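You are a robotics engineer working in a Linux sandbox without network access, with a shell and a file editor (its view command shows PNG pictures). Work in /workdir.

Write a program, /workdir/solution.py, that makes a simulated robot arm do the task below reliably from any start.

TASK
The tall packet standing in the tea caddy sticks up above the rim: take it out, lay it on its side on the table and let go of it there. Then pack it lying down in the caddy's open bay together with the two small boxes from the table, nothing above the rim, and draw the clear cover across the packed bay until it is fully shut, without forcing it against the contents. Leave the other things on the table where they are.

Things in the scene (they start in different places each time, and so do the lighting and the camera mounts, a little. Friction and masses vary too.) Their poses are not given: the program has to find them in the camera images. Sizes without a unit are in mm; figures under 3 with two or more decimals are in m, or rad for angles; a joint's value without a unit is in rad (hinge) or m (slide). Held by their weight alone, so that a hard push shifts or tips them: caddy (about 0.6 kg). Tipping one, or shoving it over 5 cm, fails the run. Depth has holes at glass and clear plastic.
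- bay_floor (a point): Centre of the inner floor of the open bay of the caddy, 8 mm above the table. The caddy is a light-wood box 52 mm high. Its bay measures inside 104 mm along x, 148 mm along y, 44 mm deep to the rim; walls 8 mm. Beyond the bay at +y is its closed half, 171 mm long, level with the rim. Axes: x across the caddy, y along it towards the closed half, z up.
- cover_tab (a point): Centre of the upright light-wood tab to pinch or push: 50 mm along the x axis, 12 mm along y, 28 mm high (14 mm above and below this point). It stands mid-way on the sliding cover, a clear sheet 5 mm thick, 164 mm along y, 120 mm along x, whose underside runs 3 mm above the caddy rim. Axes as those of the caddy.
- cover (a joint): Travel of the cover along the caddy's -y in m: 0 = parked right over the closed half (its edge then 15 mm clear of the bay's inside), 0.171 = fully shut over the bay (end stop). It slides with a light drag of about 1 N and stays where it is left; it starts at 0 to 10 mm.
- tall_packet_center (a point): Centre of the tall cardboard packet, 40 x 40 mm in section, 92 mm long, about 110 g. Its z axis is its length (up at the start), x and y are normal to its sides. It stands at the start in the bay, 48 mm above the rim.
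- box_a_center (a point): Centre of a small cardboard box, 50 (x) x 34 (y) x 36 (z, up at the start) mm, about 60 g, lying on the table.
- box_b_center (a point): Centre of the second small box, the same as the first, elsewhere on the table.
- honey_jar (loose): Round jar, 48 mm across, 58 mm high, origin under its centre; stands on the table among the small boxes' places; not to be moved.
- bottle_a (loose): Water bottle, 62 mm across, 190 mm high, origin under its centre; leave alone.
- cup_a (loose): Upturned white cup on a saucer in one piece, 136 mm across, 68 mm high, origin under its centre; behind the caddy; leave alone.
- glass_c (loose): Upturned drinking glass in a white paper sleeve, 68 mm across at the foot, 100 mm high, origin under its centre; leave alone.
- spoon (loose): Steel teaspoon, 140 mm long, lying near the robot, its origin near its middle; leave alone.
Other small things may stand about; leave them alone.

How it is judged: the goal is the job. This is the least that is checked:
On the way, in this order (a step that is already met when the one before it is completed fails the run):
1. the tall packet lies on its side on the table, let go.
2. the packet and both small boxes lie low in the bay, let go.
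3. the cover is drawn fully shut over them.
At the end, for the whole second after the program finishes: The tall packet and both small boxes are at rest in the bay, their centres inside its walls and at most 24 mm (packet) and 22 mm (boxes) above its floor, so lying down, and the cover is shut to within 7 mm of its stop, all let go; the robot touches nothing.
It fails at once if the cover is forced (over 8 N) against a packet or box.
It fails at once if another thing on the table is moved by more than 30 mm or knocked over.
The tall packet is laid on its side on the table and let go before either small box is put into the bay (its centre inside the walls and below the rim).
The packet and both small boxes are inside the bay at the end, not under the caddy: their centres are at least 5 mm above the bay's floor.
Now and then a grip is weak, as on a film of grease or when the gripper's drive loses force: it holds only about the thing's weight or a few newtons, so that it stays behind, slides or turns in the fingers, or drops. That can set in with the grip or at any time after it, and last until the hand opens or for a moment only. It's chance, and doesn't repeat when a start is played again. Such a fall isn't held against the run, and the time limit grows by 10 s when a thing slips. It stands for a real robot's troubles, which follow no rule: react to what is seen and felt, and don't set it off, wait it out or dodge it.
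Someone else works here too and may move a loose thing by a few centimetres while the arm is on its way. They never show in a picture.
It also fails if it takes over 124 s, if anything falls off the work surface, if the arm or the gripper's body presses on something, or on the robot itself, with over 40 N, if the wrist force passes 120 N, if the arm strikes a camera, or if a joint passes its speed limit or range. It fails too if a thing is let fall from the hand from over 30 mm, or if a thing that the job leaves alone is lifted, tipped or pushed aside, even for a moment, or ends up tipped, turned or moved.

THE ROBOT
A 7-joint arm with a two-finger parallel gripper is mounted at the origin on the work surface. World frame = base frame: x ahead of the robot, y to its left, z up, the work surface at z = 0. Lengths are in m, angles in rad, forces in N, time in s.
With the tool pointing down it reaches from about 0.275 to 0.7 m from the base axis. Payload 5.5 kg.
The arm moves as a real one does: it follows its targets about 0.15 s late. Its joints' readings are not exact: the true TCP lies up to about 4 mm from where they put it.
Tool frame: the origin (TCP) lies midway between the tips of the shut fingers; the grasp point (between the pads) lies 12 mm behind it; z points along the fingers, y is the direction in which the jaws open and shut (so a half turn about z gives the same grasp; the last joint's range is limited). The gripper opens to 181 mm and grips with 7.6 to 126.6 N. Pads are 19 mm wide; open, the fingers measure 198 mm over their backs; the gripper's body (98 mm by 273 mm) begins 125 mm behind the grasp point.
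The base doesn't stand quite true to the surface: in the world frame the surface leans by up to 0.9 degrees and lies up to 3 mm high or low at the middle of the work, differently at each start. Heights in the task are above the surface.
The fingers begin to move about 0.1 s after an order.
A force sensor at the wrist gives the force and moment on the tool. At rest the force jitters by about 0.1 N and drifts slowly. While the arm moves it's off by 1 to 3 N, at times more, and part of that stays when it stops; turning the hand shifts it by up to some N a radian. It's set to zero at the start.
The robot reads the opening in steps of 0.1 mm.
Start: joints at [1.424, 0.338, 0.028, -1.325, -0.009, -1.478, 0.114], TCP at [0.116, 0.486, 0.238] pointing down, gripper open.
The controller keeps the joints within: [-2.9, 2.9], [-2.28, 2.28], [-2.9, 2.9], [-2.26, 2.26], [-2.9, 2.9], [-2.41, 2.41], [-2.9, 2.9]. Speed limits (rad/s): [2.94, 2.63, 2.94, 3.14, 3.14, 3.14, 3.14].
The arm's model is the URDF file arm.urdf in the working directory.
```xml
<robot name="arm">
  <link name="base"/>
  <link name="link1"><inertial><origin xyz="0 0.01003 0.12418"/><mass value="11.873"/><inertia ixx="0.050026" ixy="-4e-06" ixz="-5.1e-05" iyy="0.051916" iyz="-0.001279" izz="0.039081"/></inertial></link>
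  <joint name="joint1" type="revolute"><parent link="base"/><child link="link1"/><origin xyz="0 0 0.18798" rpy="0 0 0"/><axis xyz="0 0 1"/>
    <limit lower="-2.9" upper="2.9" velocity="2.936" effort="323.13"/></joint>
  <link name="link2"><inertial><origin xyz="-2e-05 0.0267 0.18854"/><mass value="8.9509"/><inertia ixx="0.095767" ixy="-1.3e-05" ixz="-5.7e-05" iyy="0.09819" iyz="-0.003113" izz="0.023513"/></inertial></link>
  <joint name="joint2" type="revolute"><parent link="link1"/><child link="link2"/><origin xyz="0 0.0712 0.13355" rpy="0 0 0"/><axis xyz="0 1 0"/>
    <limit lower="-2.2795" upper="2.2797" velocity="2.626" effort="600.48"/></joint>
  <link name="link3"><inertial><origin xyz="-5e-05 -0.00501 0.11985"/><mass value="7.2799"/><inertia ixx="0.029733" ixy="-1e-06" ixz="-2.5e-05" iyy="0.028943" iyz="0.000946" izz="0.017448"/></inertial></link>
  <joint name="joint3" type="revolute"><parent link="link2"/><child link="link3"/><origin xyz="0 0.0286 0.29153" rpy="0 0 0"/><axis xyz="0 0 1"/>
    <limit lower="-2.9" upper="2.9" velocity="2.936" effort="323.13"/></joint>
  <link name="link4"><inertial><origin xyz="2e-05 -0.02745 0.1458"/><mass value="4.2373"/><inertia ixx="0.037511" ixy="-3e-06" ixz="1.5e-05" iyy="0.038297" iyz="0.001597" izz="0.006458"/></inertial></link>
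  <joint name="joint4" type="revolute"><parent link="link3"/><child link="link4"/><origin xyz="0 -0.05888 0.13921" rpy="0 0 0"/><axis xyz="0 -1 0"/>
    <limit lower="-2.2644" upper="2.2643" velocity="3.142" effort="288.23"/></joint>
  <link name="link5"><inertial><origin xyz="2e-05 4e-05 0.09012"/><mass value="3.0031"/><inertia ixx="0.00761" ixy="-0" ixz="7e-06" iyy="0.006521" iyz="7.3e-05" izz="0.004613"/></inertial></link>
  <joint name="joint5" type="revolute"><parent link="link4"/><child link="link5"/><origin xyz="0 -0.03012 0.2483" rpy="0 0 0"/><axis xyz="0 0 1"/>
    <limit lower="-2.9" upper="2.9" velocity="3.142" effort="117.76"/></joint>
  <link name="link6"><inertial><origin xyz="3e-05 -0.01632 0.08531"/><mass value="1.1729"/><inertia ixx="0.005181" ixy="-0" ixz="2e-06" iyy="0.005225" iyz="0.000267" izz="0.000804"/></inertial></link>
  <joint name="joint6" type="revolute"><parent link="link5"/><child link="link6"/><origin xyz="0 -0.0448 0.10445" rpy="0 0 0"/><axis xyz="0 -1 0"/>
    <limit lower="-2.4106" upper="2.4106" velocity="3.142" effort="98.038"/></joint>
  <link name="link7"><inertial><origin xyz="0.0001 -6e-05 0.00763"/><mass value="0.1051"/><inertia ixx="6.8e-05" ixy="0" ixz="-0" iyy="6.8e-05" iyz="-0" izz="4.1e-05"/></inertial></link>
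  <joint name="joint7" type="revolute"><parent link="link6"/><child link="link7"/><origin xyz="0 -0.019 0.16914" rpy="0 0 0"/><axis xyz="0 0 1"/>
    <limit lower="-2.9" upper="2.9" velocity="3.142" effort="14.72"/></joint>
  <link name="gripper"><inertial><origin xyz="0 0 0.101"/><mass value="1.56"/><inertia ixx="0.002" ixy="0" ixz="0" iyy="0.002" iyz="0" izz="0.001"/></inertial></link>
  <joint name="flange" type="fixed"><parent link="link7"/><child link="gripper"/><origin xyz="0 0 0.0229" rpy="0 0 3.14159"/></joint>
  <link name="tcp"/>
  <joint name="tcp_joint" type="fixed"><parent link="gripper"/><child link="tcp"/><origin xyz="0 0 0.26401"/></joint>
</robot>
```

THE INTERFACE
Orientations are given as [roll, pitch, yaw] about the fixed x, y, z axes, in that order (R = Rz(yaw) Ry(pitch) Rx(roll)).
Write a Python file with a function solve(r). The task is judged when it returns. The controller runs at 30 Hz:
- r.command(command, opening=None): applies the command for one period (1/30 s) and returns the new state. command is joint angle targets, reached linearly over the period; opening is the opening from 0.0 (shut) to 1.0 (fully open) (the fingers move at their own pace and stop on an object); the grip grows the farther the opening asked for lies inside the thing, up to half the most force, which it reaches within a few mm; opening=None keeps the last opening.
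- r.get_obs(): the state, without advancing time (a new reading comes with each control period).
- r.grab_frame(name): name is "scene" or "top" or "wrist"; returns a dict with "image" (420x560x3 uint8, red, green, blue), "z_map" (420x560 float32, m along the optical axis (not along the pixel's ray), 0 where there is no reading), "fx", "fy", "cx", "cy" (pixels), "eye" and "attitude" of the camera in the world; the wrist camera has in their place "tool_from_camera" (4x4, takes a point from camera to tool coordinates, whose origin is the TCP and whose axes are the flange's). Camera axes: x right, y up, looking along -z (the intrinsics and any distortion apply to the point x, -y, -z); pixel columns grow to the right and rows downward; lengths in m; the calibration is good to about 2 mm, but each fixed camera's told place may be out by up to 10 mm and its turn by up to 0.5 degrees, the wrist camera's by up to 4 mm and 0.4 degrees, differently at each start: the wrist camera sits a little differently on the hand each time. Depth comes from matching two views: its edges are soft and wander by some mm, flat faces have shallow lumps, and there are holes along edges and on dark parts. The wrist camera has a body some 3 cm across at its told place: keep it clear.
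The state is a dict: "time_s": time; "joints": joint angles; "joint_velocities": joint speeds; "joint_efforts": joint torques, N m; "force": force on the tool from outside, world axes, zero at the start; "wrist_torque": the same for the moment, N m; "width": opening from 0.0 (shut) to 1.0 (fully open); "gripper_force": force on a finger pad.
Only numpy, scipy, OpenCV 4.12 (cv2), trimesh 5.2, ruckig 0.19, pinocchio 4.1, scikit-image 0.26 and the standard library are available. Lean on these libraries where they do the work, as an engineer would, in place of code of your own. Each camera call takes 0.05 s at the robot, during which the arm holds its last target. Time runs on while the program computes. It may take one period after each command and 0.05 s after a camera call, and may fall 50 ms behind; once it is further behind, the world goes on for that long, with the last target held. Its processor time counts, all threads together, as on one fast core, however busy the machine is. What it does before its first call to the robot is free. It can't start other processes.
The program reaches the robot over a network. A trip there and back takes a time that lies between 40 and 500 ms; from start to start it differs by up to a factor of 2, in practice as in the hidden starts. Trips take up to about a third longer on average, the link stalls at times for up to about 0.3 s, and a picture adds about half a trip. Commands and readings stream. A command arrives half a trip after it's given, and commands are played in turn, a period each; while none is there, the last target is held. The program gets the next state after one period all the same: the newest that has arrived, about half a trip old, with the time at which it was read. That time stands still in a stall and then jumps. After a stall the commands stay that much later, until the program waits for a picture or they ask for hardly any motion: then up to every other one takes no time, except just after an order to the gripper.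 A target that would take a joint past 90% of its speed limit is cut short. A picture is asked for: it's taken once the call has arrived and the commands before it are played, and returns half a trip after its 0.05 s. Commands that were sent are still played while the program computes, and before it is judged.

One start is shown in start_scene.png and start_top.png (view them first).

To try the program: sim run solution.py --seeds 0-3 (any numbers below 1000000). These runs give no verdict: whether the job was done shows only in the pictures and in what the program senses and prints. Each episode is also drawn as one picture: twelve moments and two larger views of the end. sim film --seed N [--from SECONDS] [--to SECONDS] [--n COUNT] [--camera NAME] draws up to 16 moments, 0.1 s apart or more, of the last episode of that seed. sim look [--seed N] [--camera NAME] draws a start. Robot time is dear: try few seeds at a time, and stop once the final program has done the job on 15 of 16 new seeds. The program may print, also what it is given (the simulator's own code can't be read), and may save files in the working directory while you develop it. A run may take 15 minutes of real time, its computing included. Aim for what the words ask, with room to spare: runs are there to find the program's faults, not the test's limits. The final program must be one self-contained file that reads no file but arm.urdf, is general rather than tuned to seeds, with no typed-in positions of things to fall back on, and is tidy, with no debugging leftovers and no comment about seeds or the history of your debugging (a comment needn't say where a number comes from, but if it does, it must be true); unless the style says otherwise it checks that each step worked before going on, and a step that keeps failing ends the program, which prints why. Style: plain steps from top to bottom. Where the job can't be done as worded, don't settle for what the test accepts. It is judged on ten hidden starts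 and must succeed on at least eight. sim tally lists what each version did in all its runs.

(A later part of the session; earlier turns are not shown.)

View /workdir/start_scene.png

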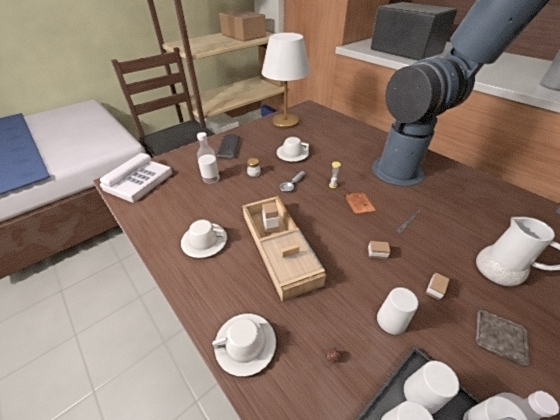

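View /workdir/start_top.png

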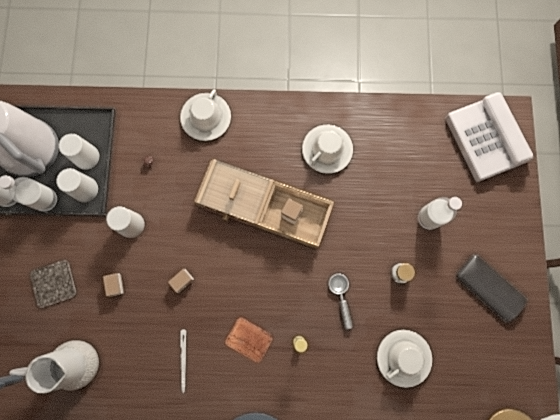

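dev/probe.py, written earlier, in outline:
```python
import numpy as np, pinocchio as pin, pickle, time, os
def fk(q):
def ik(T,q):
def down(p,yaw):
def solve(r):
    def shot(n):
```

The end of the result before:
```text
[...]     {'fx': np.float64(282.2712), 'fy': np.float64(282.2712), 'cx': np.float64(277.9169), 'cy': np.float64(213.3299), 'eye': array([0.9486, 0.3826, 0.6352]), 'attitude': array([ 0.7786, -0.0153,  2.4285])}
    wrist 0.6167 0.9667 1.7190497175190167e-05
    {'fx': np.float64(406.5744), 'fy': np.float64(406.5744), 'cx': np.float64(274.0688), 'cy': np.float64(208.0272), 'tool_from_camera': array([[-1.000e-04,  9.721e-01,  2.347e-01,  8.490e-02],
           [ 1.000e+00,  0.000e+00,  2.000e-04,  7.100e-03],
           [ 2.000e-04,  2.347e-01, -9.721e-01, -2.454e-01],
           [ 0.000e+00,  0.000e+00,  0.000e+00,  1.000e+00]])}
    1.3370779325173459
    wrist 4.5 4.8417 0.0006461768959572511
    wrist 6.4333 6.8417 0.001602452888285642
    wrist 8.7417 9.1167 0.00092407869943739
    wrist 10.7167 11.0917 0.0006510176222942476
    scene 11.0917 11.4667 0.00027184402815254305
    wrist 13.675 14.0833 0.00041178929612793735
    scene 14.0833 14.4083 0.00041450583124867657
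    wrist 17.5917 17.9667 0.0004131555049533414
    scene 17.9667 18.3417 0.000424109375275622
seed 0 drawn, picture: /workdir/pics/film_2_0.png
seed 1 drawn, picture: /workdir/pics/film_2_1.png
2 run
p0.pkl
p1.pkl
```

```bash
cd /workdir; cat > dev/show.py <<'E'
import pickle,sys,numpy as np,cv2
sys.path.insert(0,'dev'); from probe import fk
import pinocchio as pin
def cloud(n,f,q):
    if n=='wrist': T=fk(q)@f['tool_from_camera']
    else:
        T=np.eye(4);T[:3,:3]=pin.rpy.rpyToMatrix(*f['attitude']);T[:3,3]=f['eye']
    v,u=np.mgrid[:420,:560];z=f['z_map']
    P=np.stack([(u-f['cx'])/f['fx']*z,-(v-f['cy'])/f['fy']*z,-z],-1)
    return P@T[:3,:3].T+T[:3,3]
if __name__=='__main__':
  d=pickle.load(open(sys.argv[1],'rb'))
  rows=[]
  for i in map(int,sys.argv[2:]):
    n,f,s,q=d['frames'][i]
    P=cloud(n,f,q); h=cv2.applyColorMap(np.clip((P[...,2]+.01)/.13*255,0,255).astype(np.uint8),cv2.COLORMAP_TURBO); h[f['z_map']==0]=0
    rows.append(cv2.resize(np.hstack([f['image'][...,::-1],h]),None,fx=1.5,fy=1.5,interpolation=cv2.INTER_CUBIC))
  cv2.imwrite('m.png',np.vstack(rows))
E
python dev/show.py data/p0.pkl 0 3 4; cp m.png m1.png; python dev/show.py data/p0.pkl 5 6 8; cp m.png m2.png;  python dev/show.py data/p0.pkl 10 9 11; cp m.png m3.png
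```

View /workdir/m1.png

View /workdir/m2.png

View /workdir/m3.png

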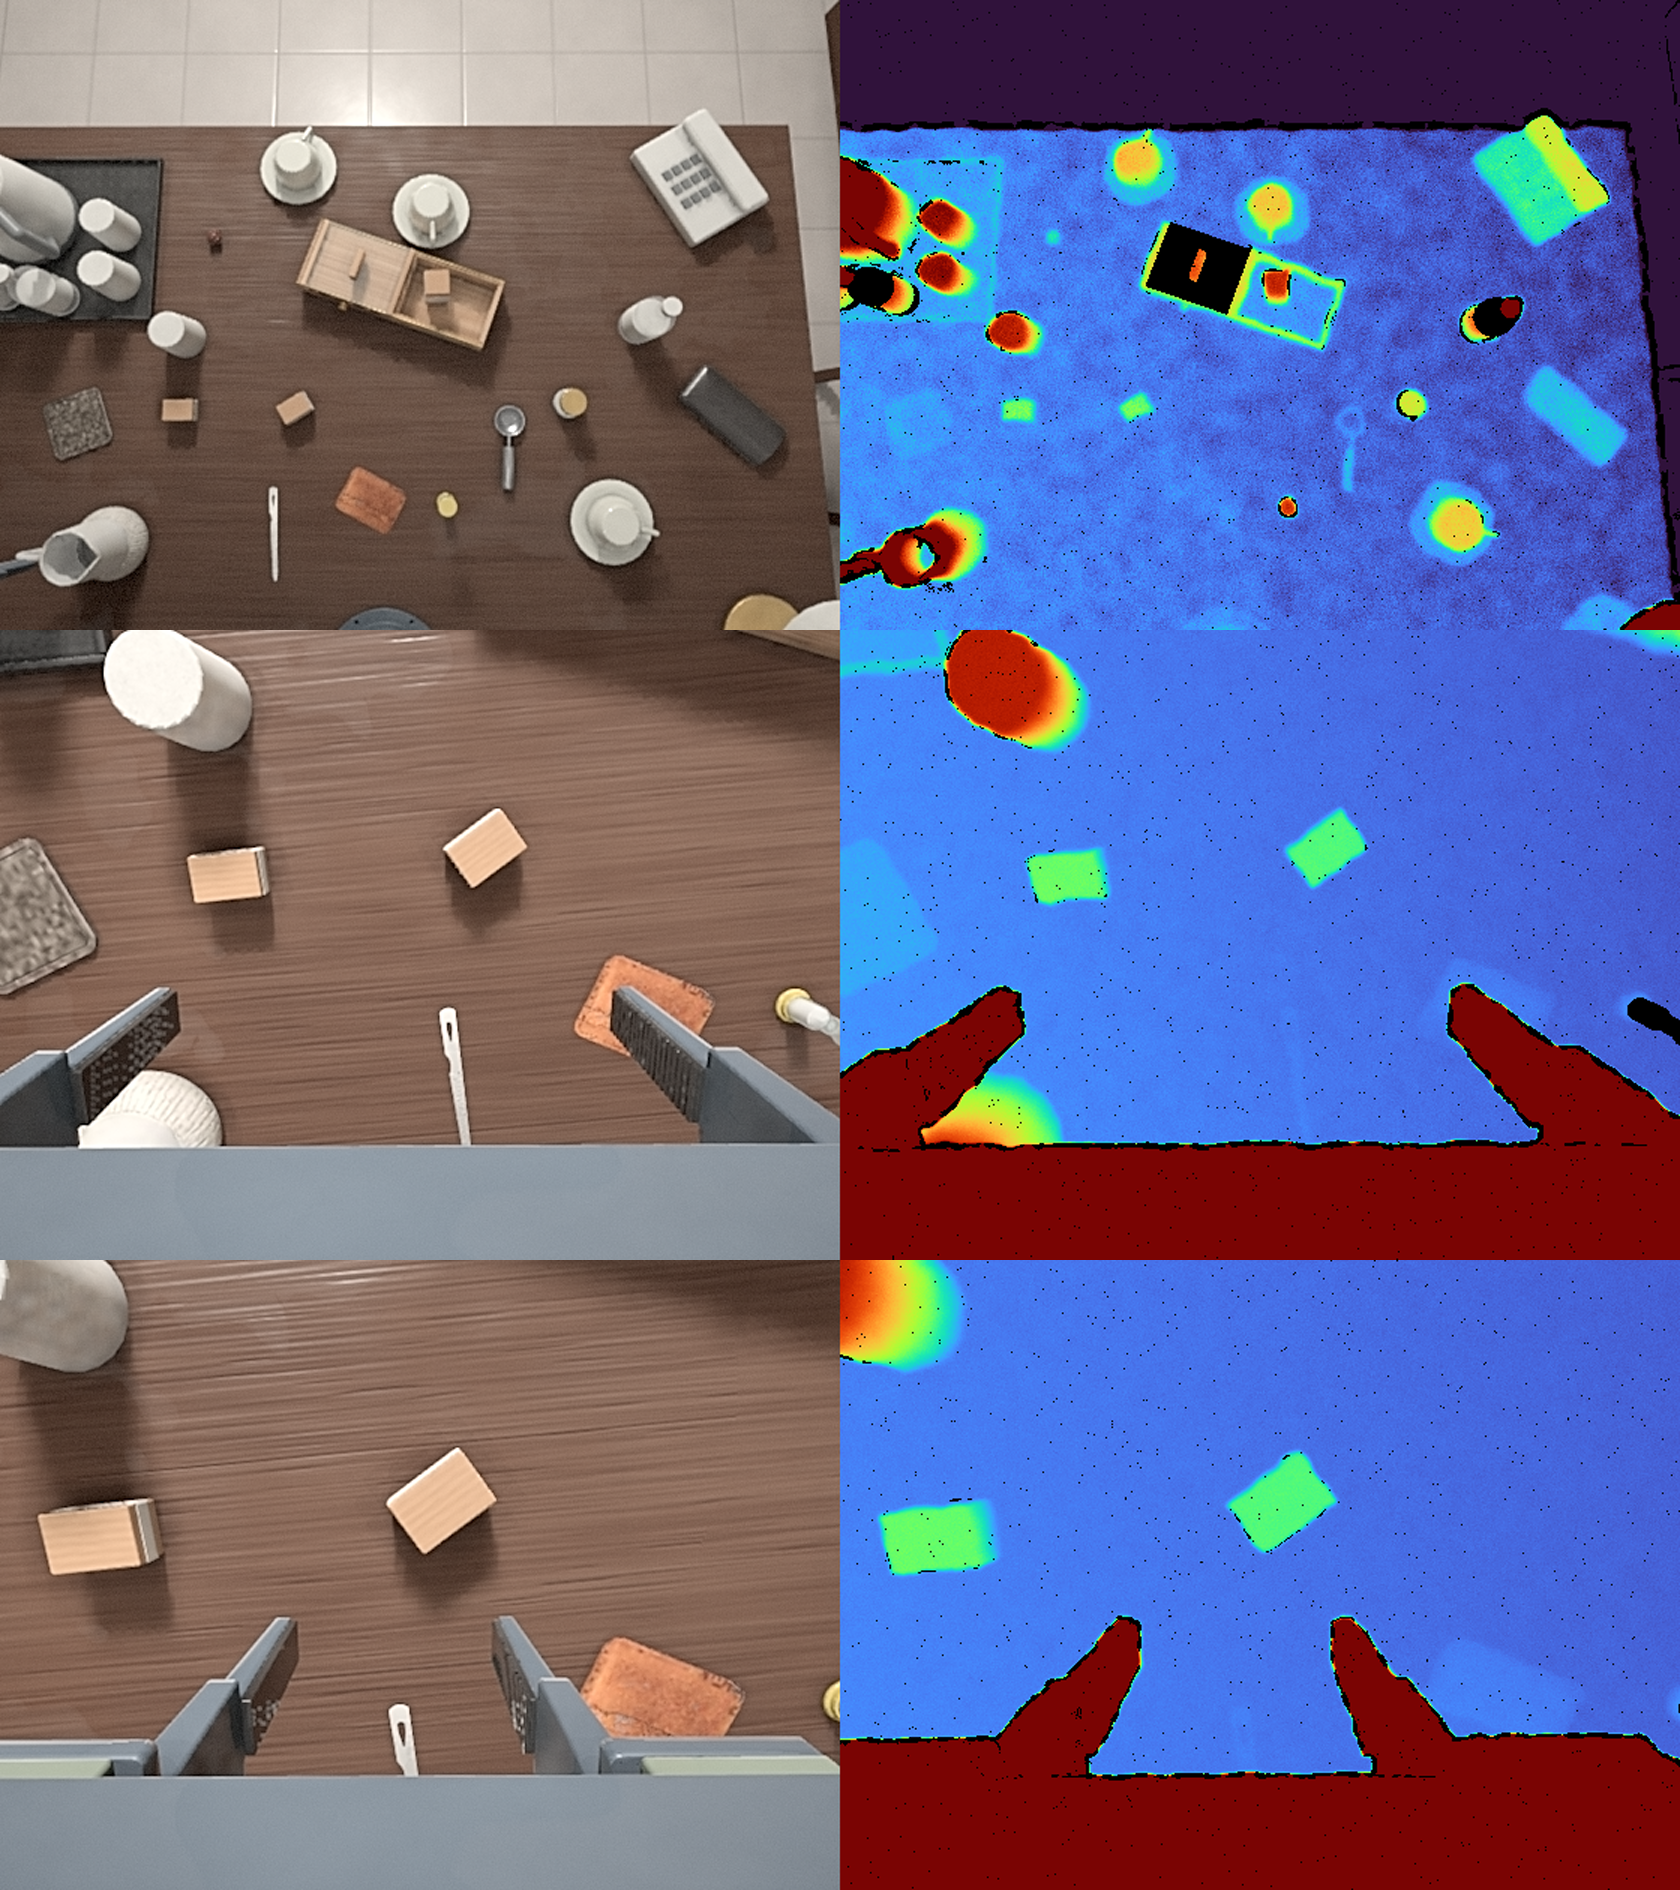

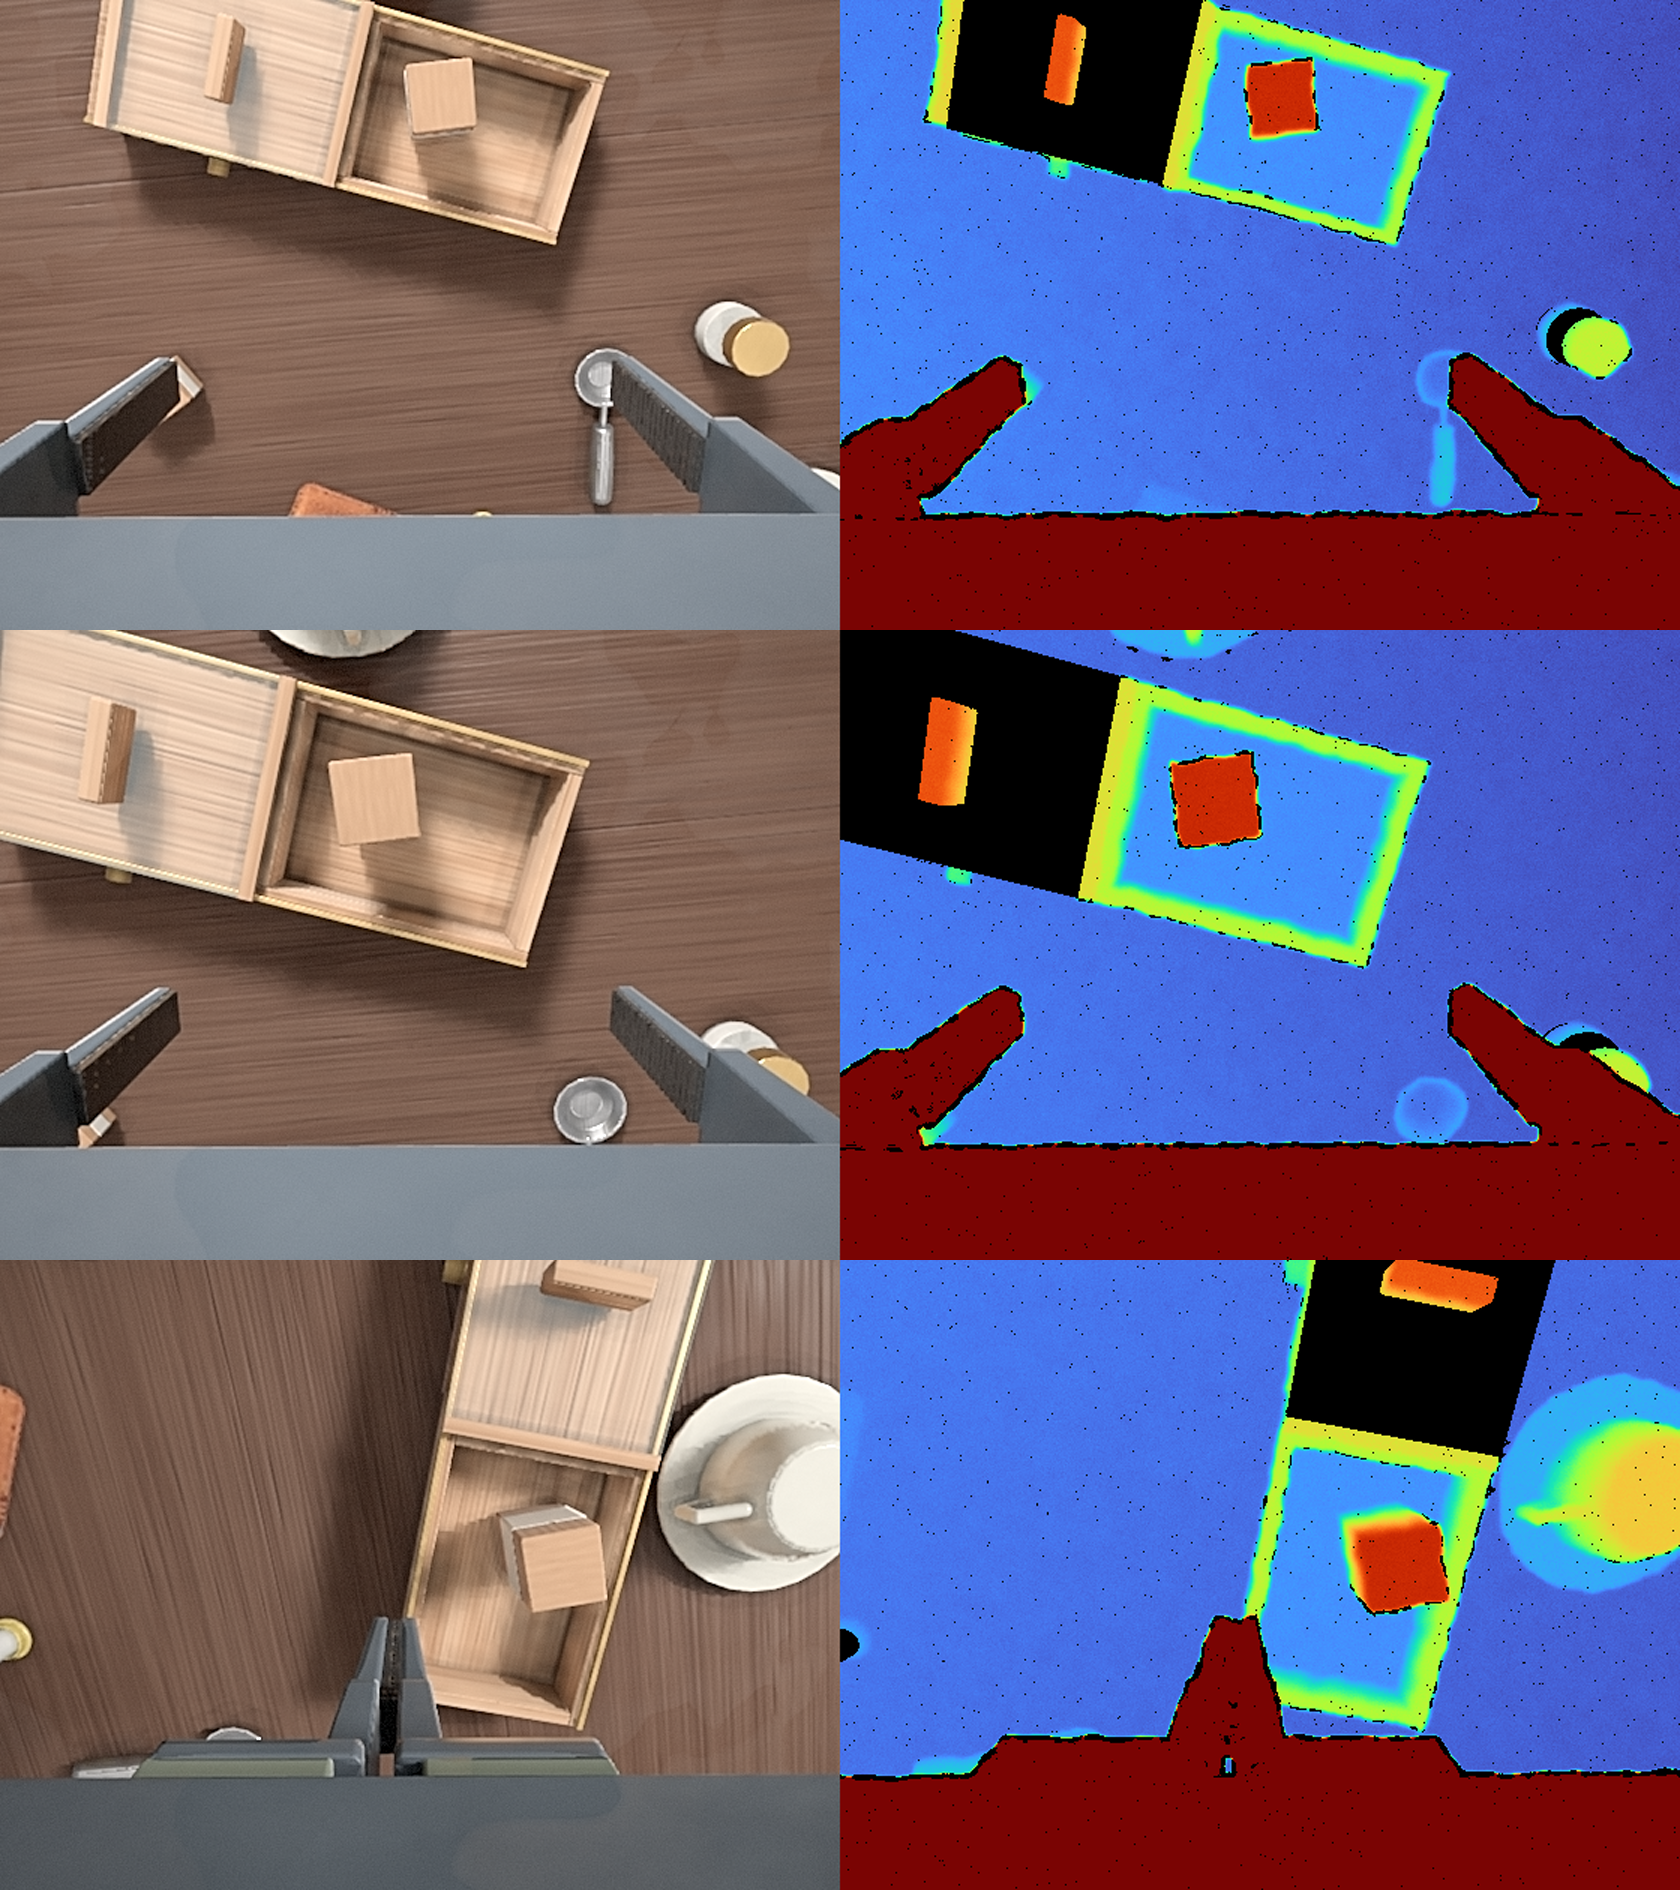

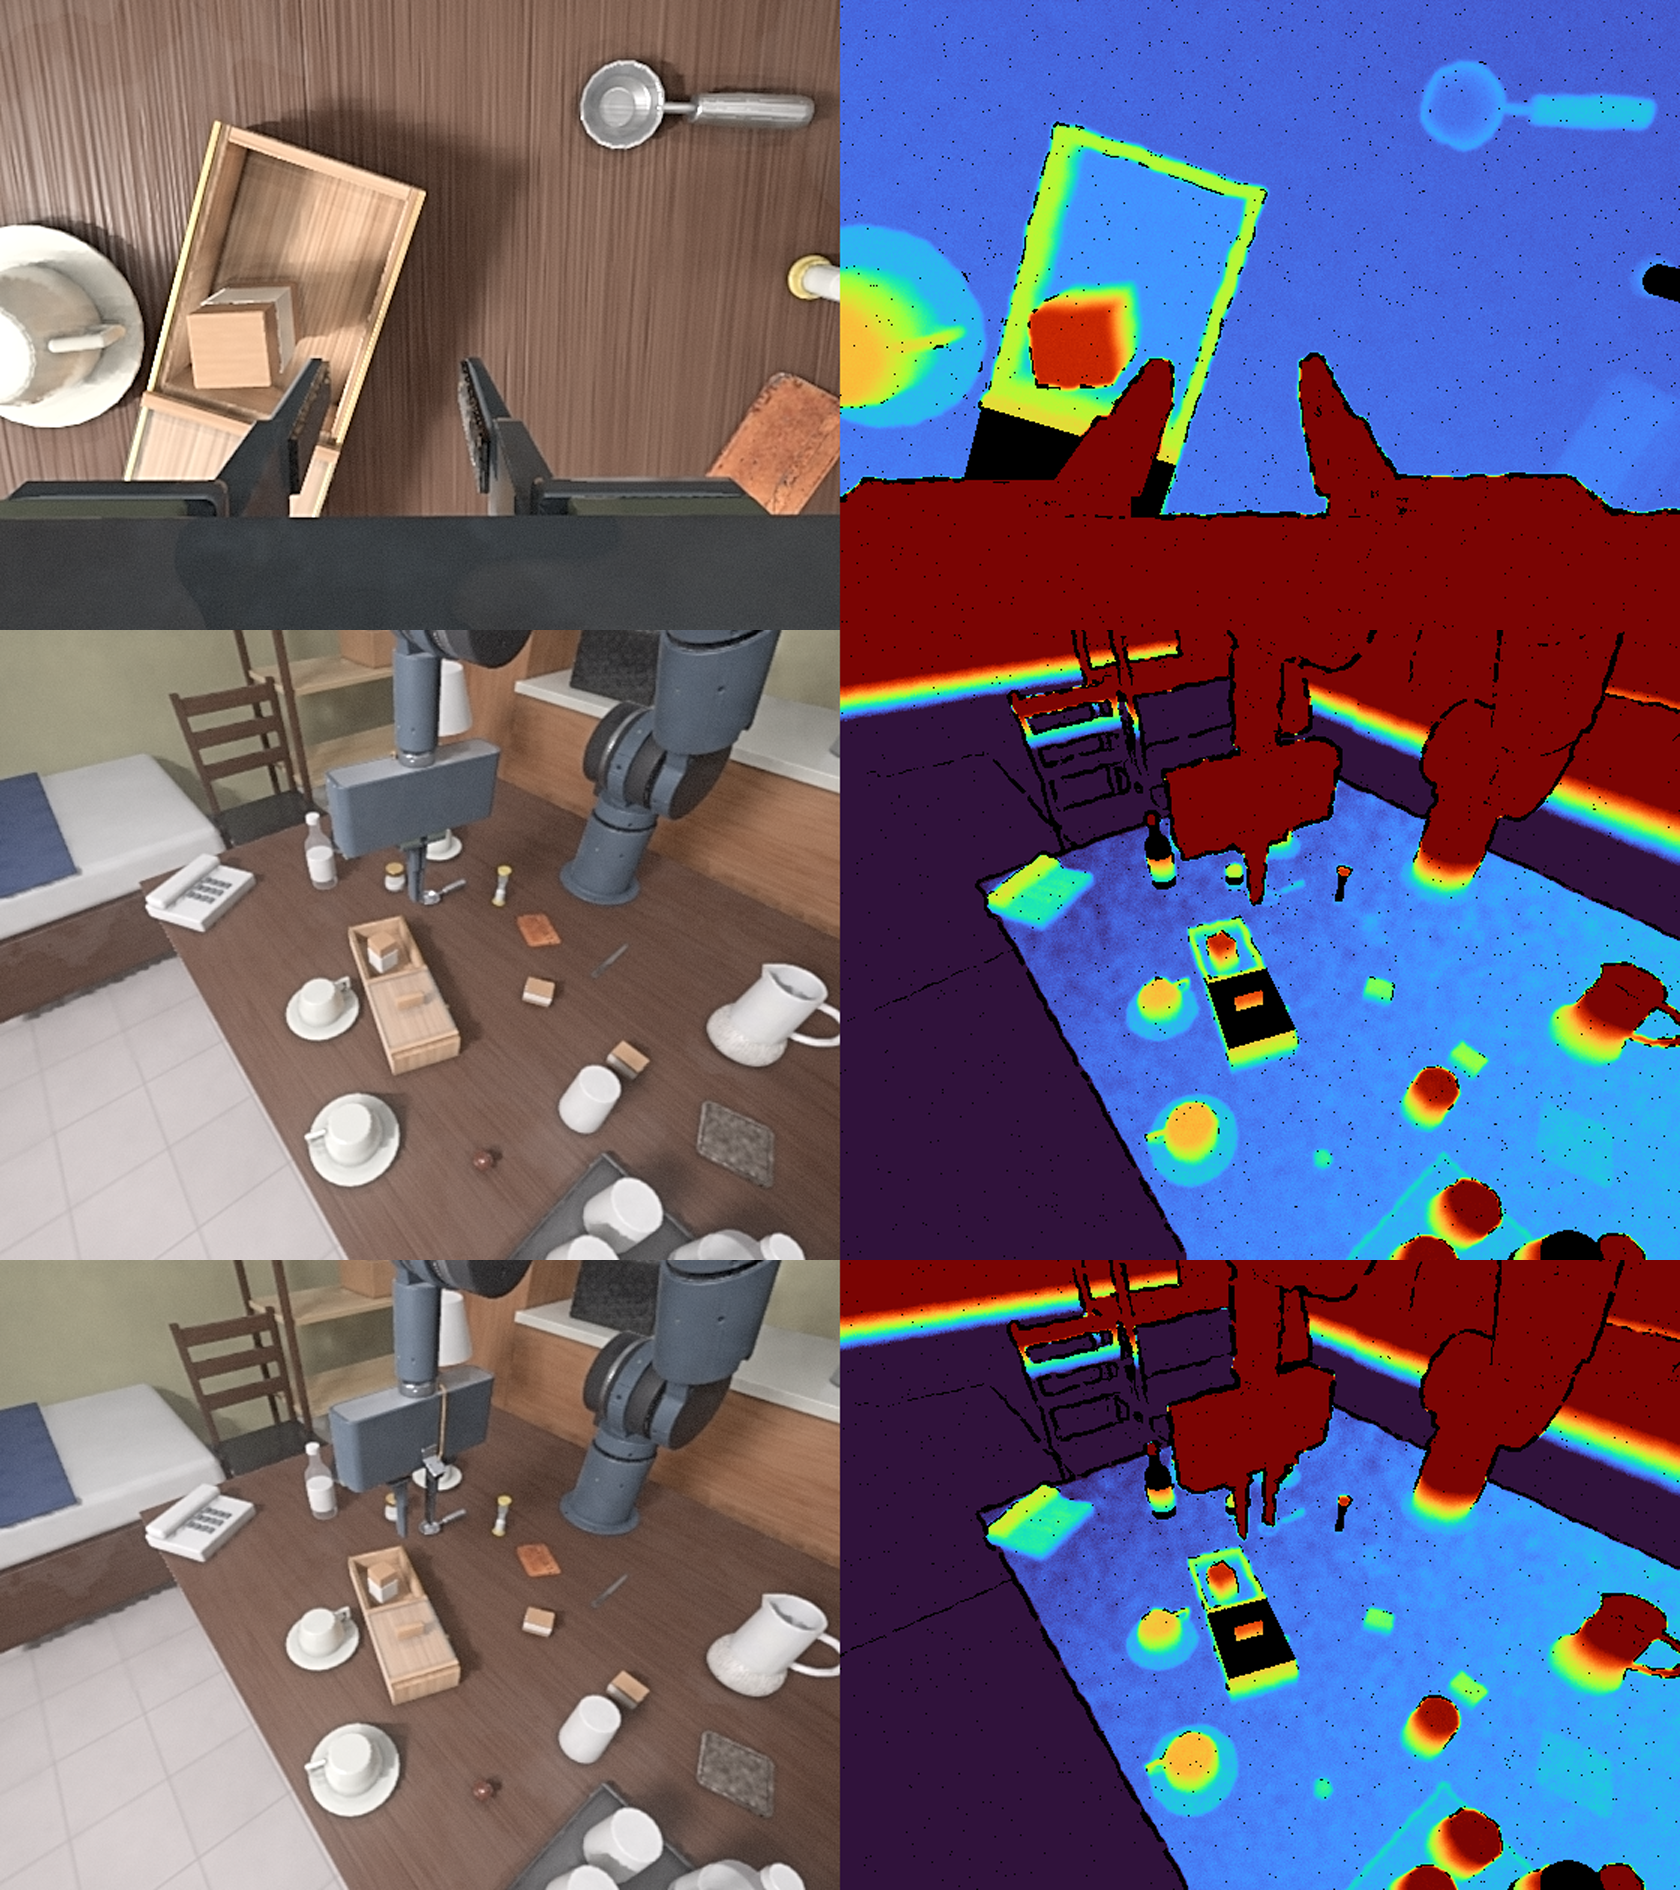

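```bash
cd /workdir; python -c "import matplotlib; print(matplotlib.__version__)"; cat > dev/an.py <<'E'
import pickle,sys,numpy as np,cv2
sys.path.insert(0,'dev'); from probe import fk; from show import cloud
def scat(P,lo,hi,S=3000,col=None):
    im=np.full((int((hi[1]-lo[1])*S),int((hi[0]-lo[0])*S),3),255,np.uint8)
    for k in range(int(lo[0]*100),int(hi[0]*100)+1): cv2.line(im,(int((k/100-lo[0])*S),0),(int((k/100-lo[0])*S),9999),(200,200,200) if k else (0,0,255))
    for k in range(int(lo[1]*100),int(hi[1]*100)+1): cv2.line(im,(0,int((k/100-lo[1])*S)),(9999,int((k/100-lo[1])*S)),(200,200,200) if k else (0,0,255))
    ij=((P-lo)*S).astype(int); m=(ij>=0).all(1)&(ij[:,0]<im.shape[1])&(ij[:,1]<im.shape[0]); im[ij[m,1],ij[m,0]]=0
    return im
rows=[]
for p in (0,1):
  d=pickle.load(open(f'data/p{p}.pkl','rb')); ims=[]
  for i,(n,f,s,q) in enumerate(d['frames']):
    if n=='scene': continue
    P=cloud(n,f,s['joints'])[f['z_map']>0]
    Q=P[(abs(P[:,2])<.02)][::7]
    for t in (.01,.005,.003,.002):
        A=np.c_[Q[:,:2]-[.5,0],np.ones(len(Q))]; c=np.linalg.lstsq(A,Q[:,2],rcond=None)[0]; e=A@c-Q[:,2]; Q=Q[abs(e)<t]
    h=P[:,2]-(P[:,:2]-[.5,0])@c[:2]-c[2]
    m=(abs(h-.1)<.004)&(np.hypot(P[:,0]-.6,P[:,1]+.09)<.07)
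    print(p,i,n,np.degrees(c[:2]).round(2),(c[2]*1e3).round(1),'sd',(e.std()*1e3).round(2),'w',s['width']*181, (cv2.minAreaRect((P[m,:2]*1e3).astype('f4')),np.median(h[m])) if m.sum()>50 else '', s['force'].round(2))
    if i in (4,10):
        T=np.linalg.inv(fk(s['joints'])); Q=P@T[:3,:3].T+T[:3,3]; Q=Q[Q[:,2]<.02]
        ims+=[scat(Q[:,[1,2]],np.array([-.08,-.15]),np.array([.08,.02])),scat(Q[:,[0,2]],np.array([-.04,-.15]),np.array([.06,.02]))]
  rows.append(np.hstack(ims))
cv2.imwrite('m.png',np.vstack(rows))
L=d['log']
for c,op,s in L[95:150:3]: print(round(s['time_s'],3),op,round(s['width']*181,1),np.abs(c-s['joints']).max().round(4),s['force'].round(2))
E
python dev/an.py
```

View /workdir/m.png

```text
0 0 top [-0.11  0.62] 7.5 sd 1.6 w 181.01801592568017 (((632.0125732421875, -88.00537109375), (35.193965911865234, 32.21233367919922), 0.405044823884964), np.float64(0.10025486051700166)) [-0.12 -0.19  0.04]
0 2 wrist [-0.45  0.41] 5.0 sd 0.95 w 181.01801592568017  [ 0.11  0.11 -0.06]
0 3 wrist [-0.26  0.9 ] 4.8 sd 0.96 w 181.01801592568017  [ 2.95 -3.38 -0.13]
0 4 wrist [-0.28  0.85] 5.0 sd 0.85 w 81.47101857996019  [ 2.74 -3.48  0.44]
0 5 wrist [-0.16  0.89] 7.7 sd 0.94 w 181.01801592568017 (((622.22900390625, -85.33468627929688), (37.775123596191406, 38.654136657714844), 1.6845018863677979), np.float64(0.09996288565952716)) [ 2.52 -3.46  0.03]
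0 6 wrist [-0.16  0.86] 8.0 sd 0.84 w 181.01801592568017 (((623.0394287109375, -86.59806060791016), (38.945011138916016, 38.667842864990234), 1.7168772220611572), np.float64(0.09993506606173691)) [ 2.58 -3.2   0.26]
0 8 wrist [-0.41  0.45] 7.6 sd 0.85 w 0.5164565361645653 (((594.0962524414062, -88.86873626708984), (39.75213623046875, 104.83934020996094), 88.31696319580078), np.float64(0.09989572908564709)) [-0.23  0.07  0.24]
0 10 wrist [0.25 0.69] 7.5 sd 0.9 w 54.357050431320495 (((617.5932006835938, -62.75517272949219), (46.430118560791016, 92.47071838378906), 18.49758529663086), np.float64(0.099799911181309)) [-0.71 -6.54 -0.09]
1 0 top [-0.83  0.42] -2.9 sd 1.62 w 181.01801592568017  [-0.05  0.   -0.3 ]
1 2 wrist [-0.93 -0.19] 3.7 sd 0.95 w 181.01801592568017  [-0.05  0.13  0.04]
1 3 wrist [-0.98  0.14] 2.3 sd 0.98 w 181.01801592568017  [-2.83  0.18 -0.04]
1 4 wrist [-1.01  0.11] 2.5 sd 0.87 w 81.47101857996019  [-3.04  0.25 -0.01]
1 5 wrist [-0.89  0.15] 4.2 sd 0.95 w 181.01801592568017 (((591.6190185546875, -33.629371643066406), (27.17934799194336, 38.102935791015625), 89.97598266601562), np.float64(0.09986002273837169)) [-2.89  0.24 -0.  ]
1 6 wrist [-0.9   0.11] 4.5 sd 0.84 w 181.01801592568017 (((592.0776977539062, -34.38291549682617), (28.83372688293457, 38.971435546875), 89.08287048339844), np.float64(0.10003374241781042)) [-2.86  0.09 -0.01]
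1 8 wrist [-0.89 -0.14] 4.0 sd 0.85 w 0.5164565361645653 (((568.2589721679688, -54.17703628540039), (106.18698120117188, 41.796142578125), 34.72936248779297), np.float64(0.10008895703490367)) [0.2  0.39 0.07]
1 10 wrist [-0.68  0.2 ] 4.6 sd 0.91 w 54.357050431320495 (((586.2343139648438, -47.77312469482422), (41.62150573730469, 47.46684265136719), 38.28322982788086), np.float64(0.09986556020387867)) [-2.89  3.5   0.11]
4.2 None 181.0 0.0203 [-2.76 -0.56 -0.04]
4.3 None 181.0 0.0077 [-2.63 -0.16 -0.17]
4.383 None 181.0 0.0029 [-2.69  0.12  0.09]
4.5 None 181.0 0.0014 [-2.79  0.34  0.32]
4.95 0.45 181.0 0.0018 [-2.85  0.09  0.11]
5.033 0.45 181.0 0.0123 [-2.89  0.26  0.01]
5.142 0.45 180.8 0.0358 [-2.83  0.1   0.16]
5.233 0.45 167.5 0.0722 [-2.96  0.53  0.35]
5.333 0.45 146.7 0.1152 [-3.22  0.52  0.38]
5.442 0.45 123.2 0.153 [-2.72  0.44  0.74]
5.533 0.45 103.2 0.1821 [-2.58  0.47  1.07]
5.65 0.45 84.1 0.1847 [-2.46  0.56  0.2 ]
5.733 0.45 81.9 0.1821 [-3.04  1.11  0.34]
5.842 0.45 81.5 0.1499 [-2.41  0.27 -0.01]
5.933 0.45 81.5 0.114 [-2.68  0.13 -0.59]
6.05 0.45 81.5 0.0646 [-2.59 -0.27 -0.1 ]
6.108 0.45 81.5 0.0442 [-3.1   0.57 -0.6 ]
6.233 0.45 81.5 0.0149 [-3.06  0.39 -0.64]
6.333 0.45 81.5 0.0046 [-3.19  0.36 -0.64]
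Traceback (most recent call last):
  File "<string>", line 1, in <module>
    import matplotlib; print(matplotlib.__version__)
    ^^^^^^^^^^^^^^^^^
ModuleNotFoundError: No module named 'matplotlib'
```

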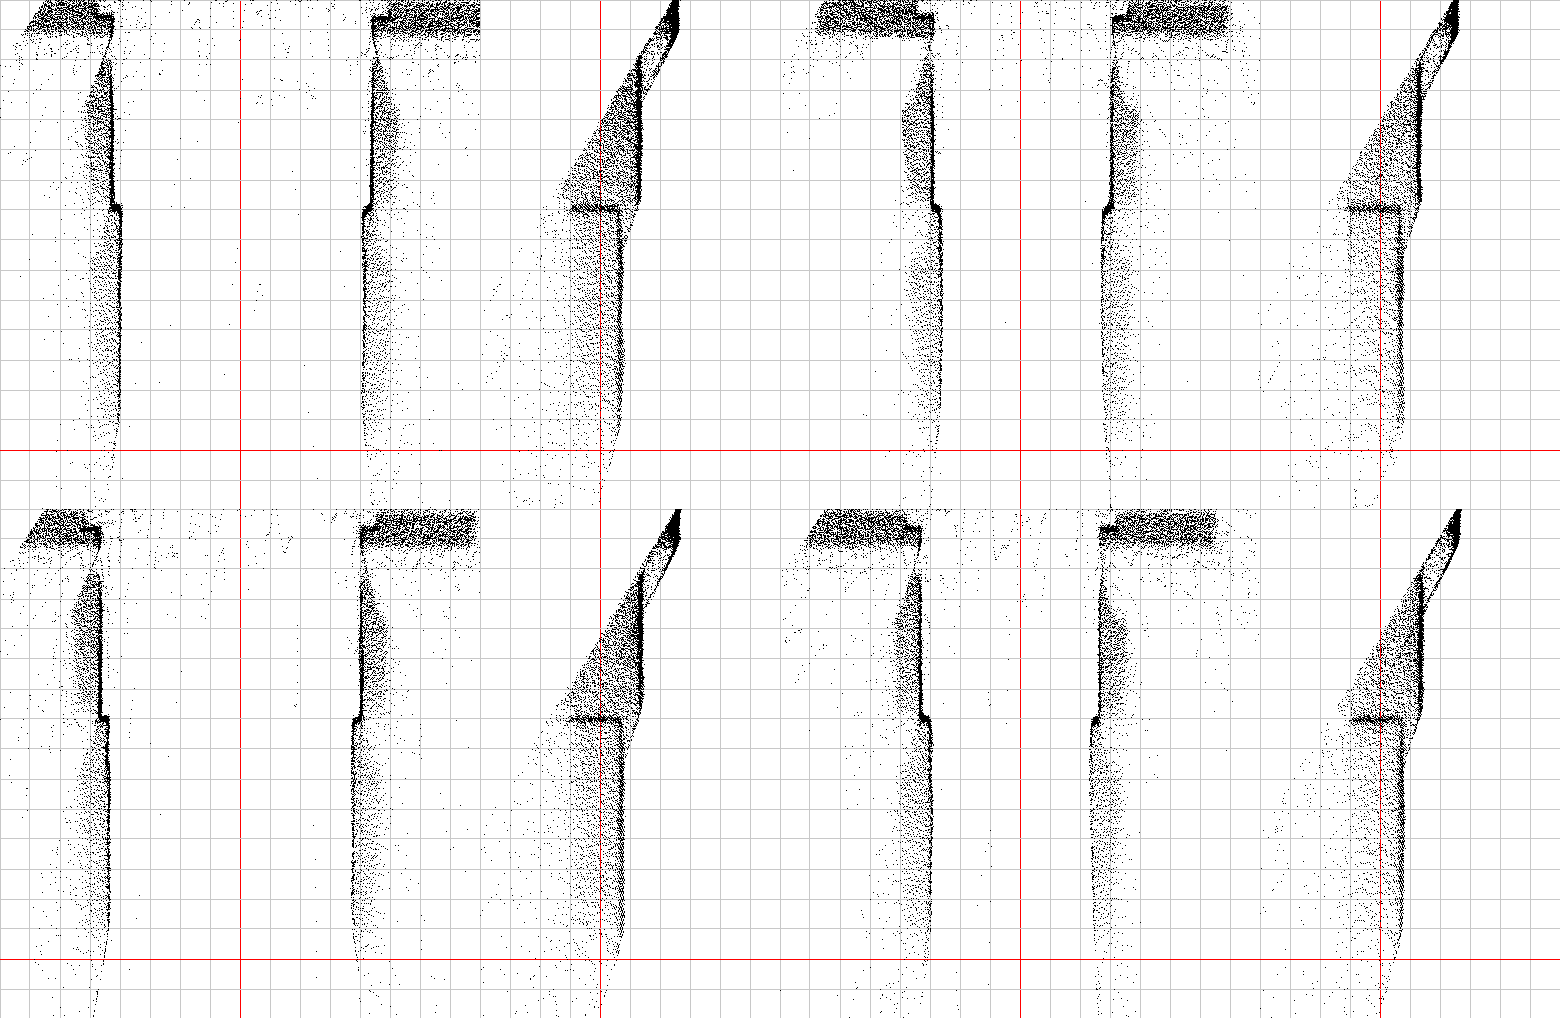

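```bash
cd /workdir; cat > dev/an2.py <<'E'
import pickle,sys,numpy as np,cv2
sys.path.insert(0,'dev'); from probe import fk; from show import cloud
from scipy.optimize import least_squares
exec(open('dev/an.py').read().split('rows=[]')[0])
def rot(a): return np.array([[np.cos(a),-np.sin(a)],[np.sin(a),np.cos(a)]])
def fit(P,c):
    P=P[(P[:,2]>.046)&(P[:,2]<.057),:2]
    for w in (.02,.01,.006,.005):
        L=(P-c[:2])@rot(c[2]); A=[];b=[]
        for ax,sg,pos,lo,hi in ((0,1,.06,-.075,.075),(0,-1,.06,-.075,.075),(1,-1,.082,-.054,.054)):
            e=sg*L[:,ax]-pos; t=L[:,1-ax]
            for t0 in np.arange(lo,hi,.004):
                m=(abs(e)<w)&(t>t0)&(t<t0+.004)
                if m.sum()>3:
                    a=[0,0,0,0];a[ax]=sg;a[2]=sg*(t0+.002)*(-1 if ax==0 else 1);a[3]=1;A.append(a);b.append(e[m].max())
        A=np.array(A);b=np.array(b); x=least_squares(lambda x:A@x-b,np.zeros(4),loss='soft_l1',f_scale=.001).x
        c=np.r_[c[:2]+rot(c[2])@x[:2],c[2]+x[2]]
    return c,x[3],np.std(A@x-b),len(b)
rows=[]
for p,c0 in ((0,[.598,-.105,-.3]),(1,[.596,-.03,.08])):
  d=pickle.load(open(f'data/p{p}.pkl','rb')); ims=[];E=[];G=[]
  for i,(n,f,s,q) in enumerate(d['frames']):
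    if n=='scene': continue
    P=cloud(n,f,s['joints'])[f['z_map']>0]
    if n=='wrist':
        T=np.linalg.inv(fk(s['joints'])); Q=P@T[:3,:3].T+T[:3,3]; w=s['width']*.181/2
        up=Q[(Q[:,2]>-.11)&(Q[:,2]<-.09)&(abs(Q[:,1])<w+.025)]
        side=up[(up[:,0]<.007)&(up[:,0]>-.002)]
        if w>.02:
            l,r_=np.median(side[side[:,1]<0,1]),np.median(side[side[:,1]>0,1]); y=(l+r_)/2
            fr=up[(abs(up[:,1]-y)>w+.0055)&(abs(up[:,1]-y)<w+.010)]
            pad=Q[(Q[:,2]>-.07)&(Q[:,2]<-.03)&(abs(abs(Q[:,1]-y)-w-.004)<.002)]
            st=Q[(abs(Q[:,2]+.08)<.008)&(abs(abs(Q[:,1]-y)-w-.0012)<.0006)&(abs(Q[:,0]+.002)<.005)]
            print('  fingers y %.1f gap %.1f frontx %.1f padx %.1f stepz %.1f'%(y*1e3,((r_-l)/2-w)*1e3,np.median(fr[:,0])*1e3,np.median(pad[:,0])*1e3,np.median(st[:,2])*1e3),len(st))
    if i in (2,3,4): continue
    Q=P[(abs(P[:,2])<.02)][::7]
    for t in (.01,.005,.003,.002):
        A=np.c_[Q[:,:2]-[.5,0],np.ones(len(Q))]; c=np.linalg.lstsq(A,Q[:,2],rcond=None)[0]; e=A@c-Q[:,2]; Q=Q[abs(e)<t]
    P[:,2]-=(P[:,:2]-[.5,0])@c[:2]+c[2]
    c,sh,sd,k=fit(P,np.array(c0)); print(p,i,(c[:2]*1e3).round(1),np.degrees(c[2]).round(2),round(sh*1e3,2),round(sd*1e3,2),k)
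    if i in(6,8,10): R=fk(s['joints'])[:2,:2]; E+=[np.c_[np.eye(2),R]];G+=[c[:2]]
    L=np.c_[(P[:,:2]-c[:2])@rot(c[2]),P[:,2]]
    if i==5: a=scat(L[abs(L[:,0])<.04][:,1:]*[1,-1],np.array([-.1,-.11]),np.array([.28,.01]))
    if i==6: ims=[a,scat(L[abs(L[:,1])<.06][:,::2]*[1,-1],np.array([-.08,-.11]),np.array([.08,.01]))]
  E=np.vstack(E);G=np.hstack(G);x=np.linalg.lstsq(E,G,rcond=None)[0];print('offset in tool',x[2:]*1e3,(E@x-G)*1e3)
  rows.append(np.hstack(ims))
cv2.imwrite('m.png',np.vstack(rows))
E
python dev/an2.py
```

View /workdir/m.png

```text
0 0 [627.8 -68.6] -18.9 -0.45 0.9 10
  fingers y 0.7 gap 2.5 frontx 13.1 padx 6.7 stepz -80.2 109
  fingers y 0.5 gap 2.6 frontx 13.1 padx 6.9 stepz -80.5 172
  fingers y 0.8 gap 2.6 frontx 13.2 padx 6.9 stepz -80.6 123
  fingers y 0.6 gap 2.6 frontx 13.1 padx 6.8 stepz -80.4 139
0 5 [ 604.5 -104.4] -19.43 -0.18 0.68 103
  fingers y 0.6 gap 2.6 frontx 13.1 padx 6.7 stepz -80.3 156
0 6 [ 603.8 -104.9] -19.35 0.25 0.56 103
0 8 [ 607.7 -108.1] -19.13 1.04 0.7 87
  fingers y 0.7 gap 2.7 frontx 13.0 padx 6.8 stepz -80.2 131
0 10 [ 608.7 -102. ] -19.27 0.12 0.56 103
offset in tool [-3.4441142 -0.0942828] [ 0.7985717   0.14432423 -0.33231395 -0.44417292 -0.46625775  0.29984869]
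1 0 [593.9 -41.3] 4.92 0.08 0.0 1
  fingers y -3.2 gap 2.7 frontx 13.7 padx 7.2 stepz -79.8 152
  fingers y -3.3 gap 2.8 frontx 13.9 padx 7.4 stepz -79.8 126
  fingers y -3.1 gap 2.7 frontx 13.7 padx 7.2 stepz -79.8 110
  fingers y -3.2 gap 2.8 frontx 13.8 padx 7.3 stepz -79.7 129
1 5 [597.6 -18.3] 5.74 -0.2 0.76 103
  fingers y -3.2 gap 2.7 frontx 13.9 padx 7.3 stepz -79.3 144
1 6 [597.4 -19. ] 5.7 0.26 0.51 103
1 8 [596.8 -25.2] 5.57 0.37 0.62 103
  fingers y -3.3 gap 2.6 frontx 13.6 padx 7.3 stepz -79.8 119
1 10 [604.6 -19.9] 5.56 0.87 0.59 85
offset in tool [-3.20171103 -3.63777549] [ 0.43596963  0.04741581 -0.19604775 -0.22679678 -0.23992188  0.17938097]
```

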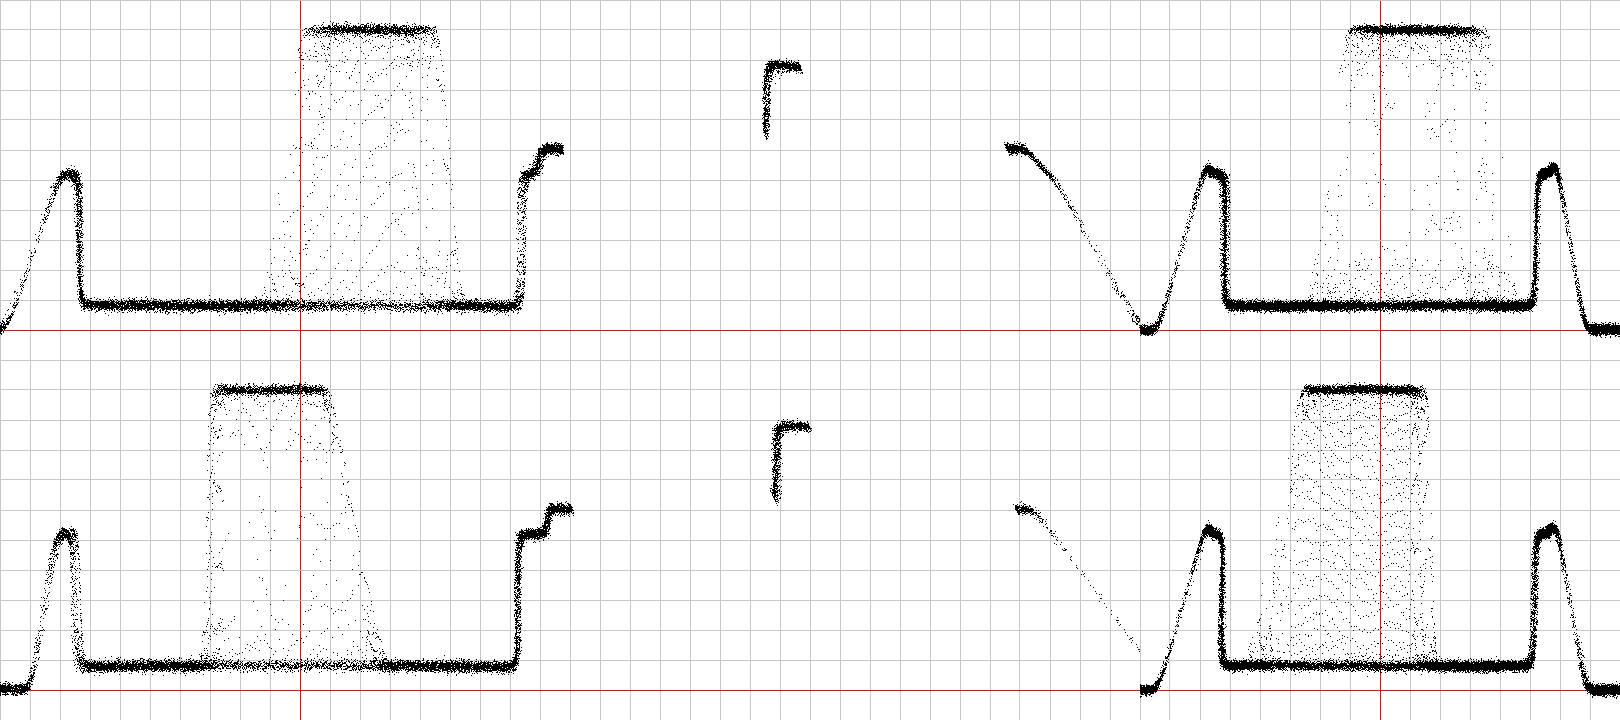

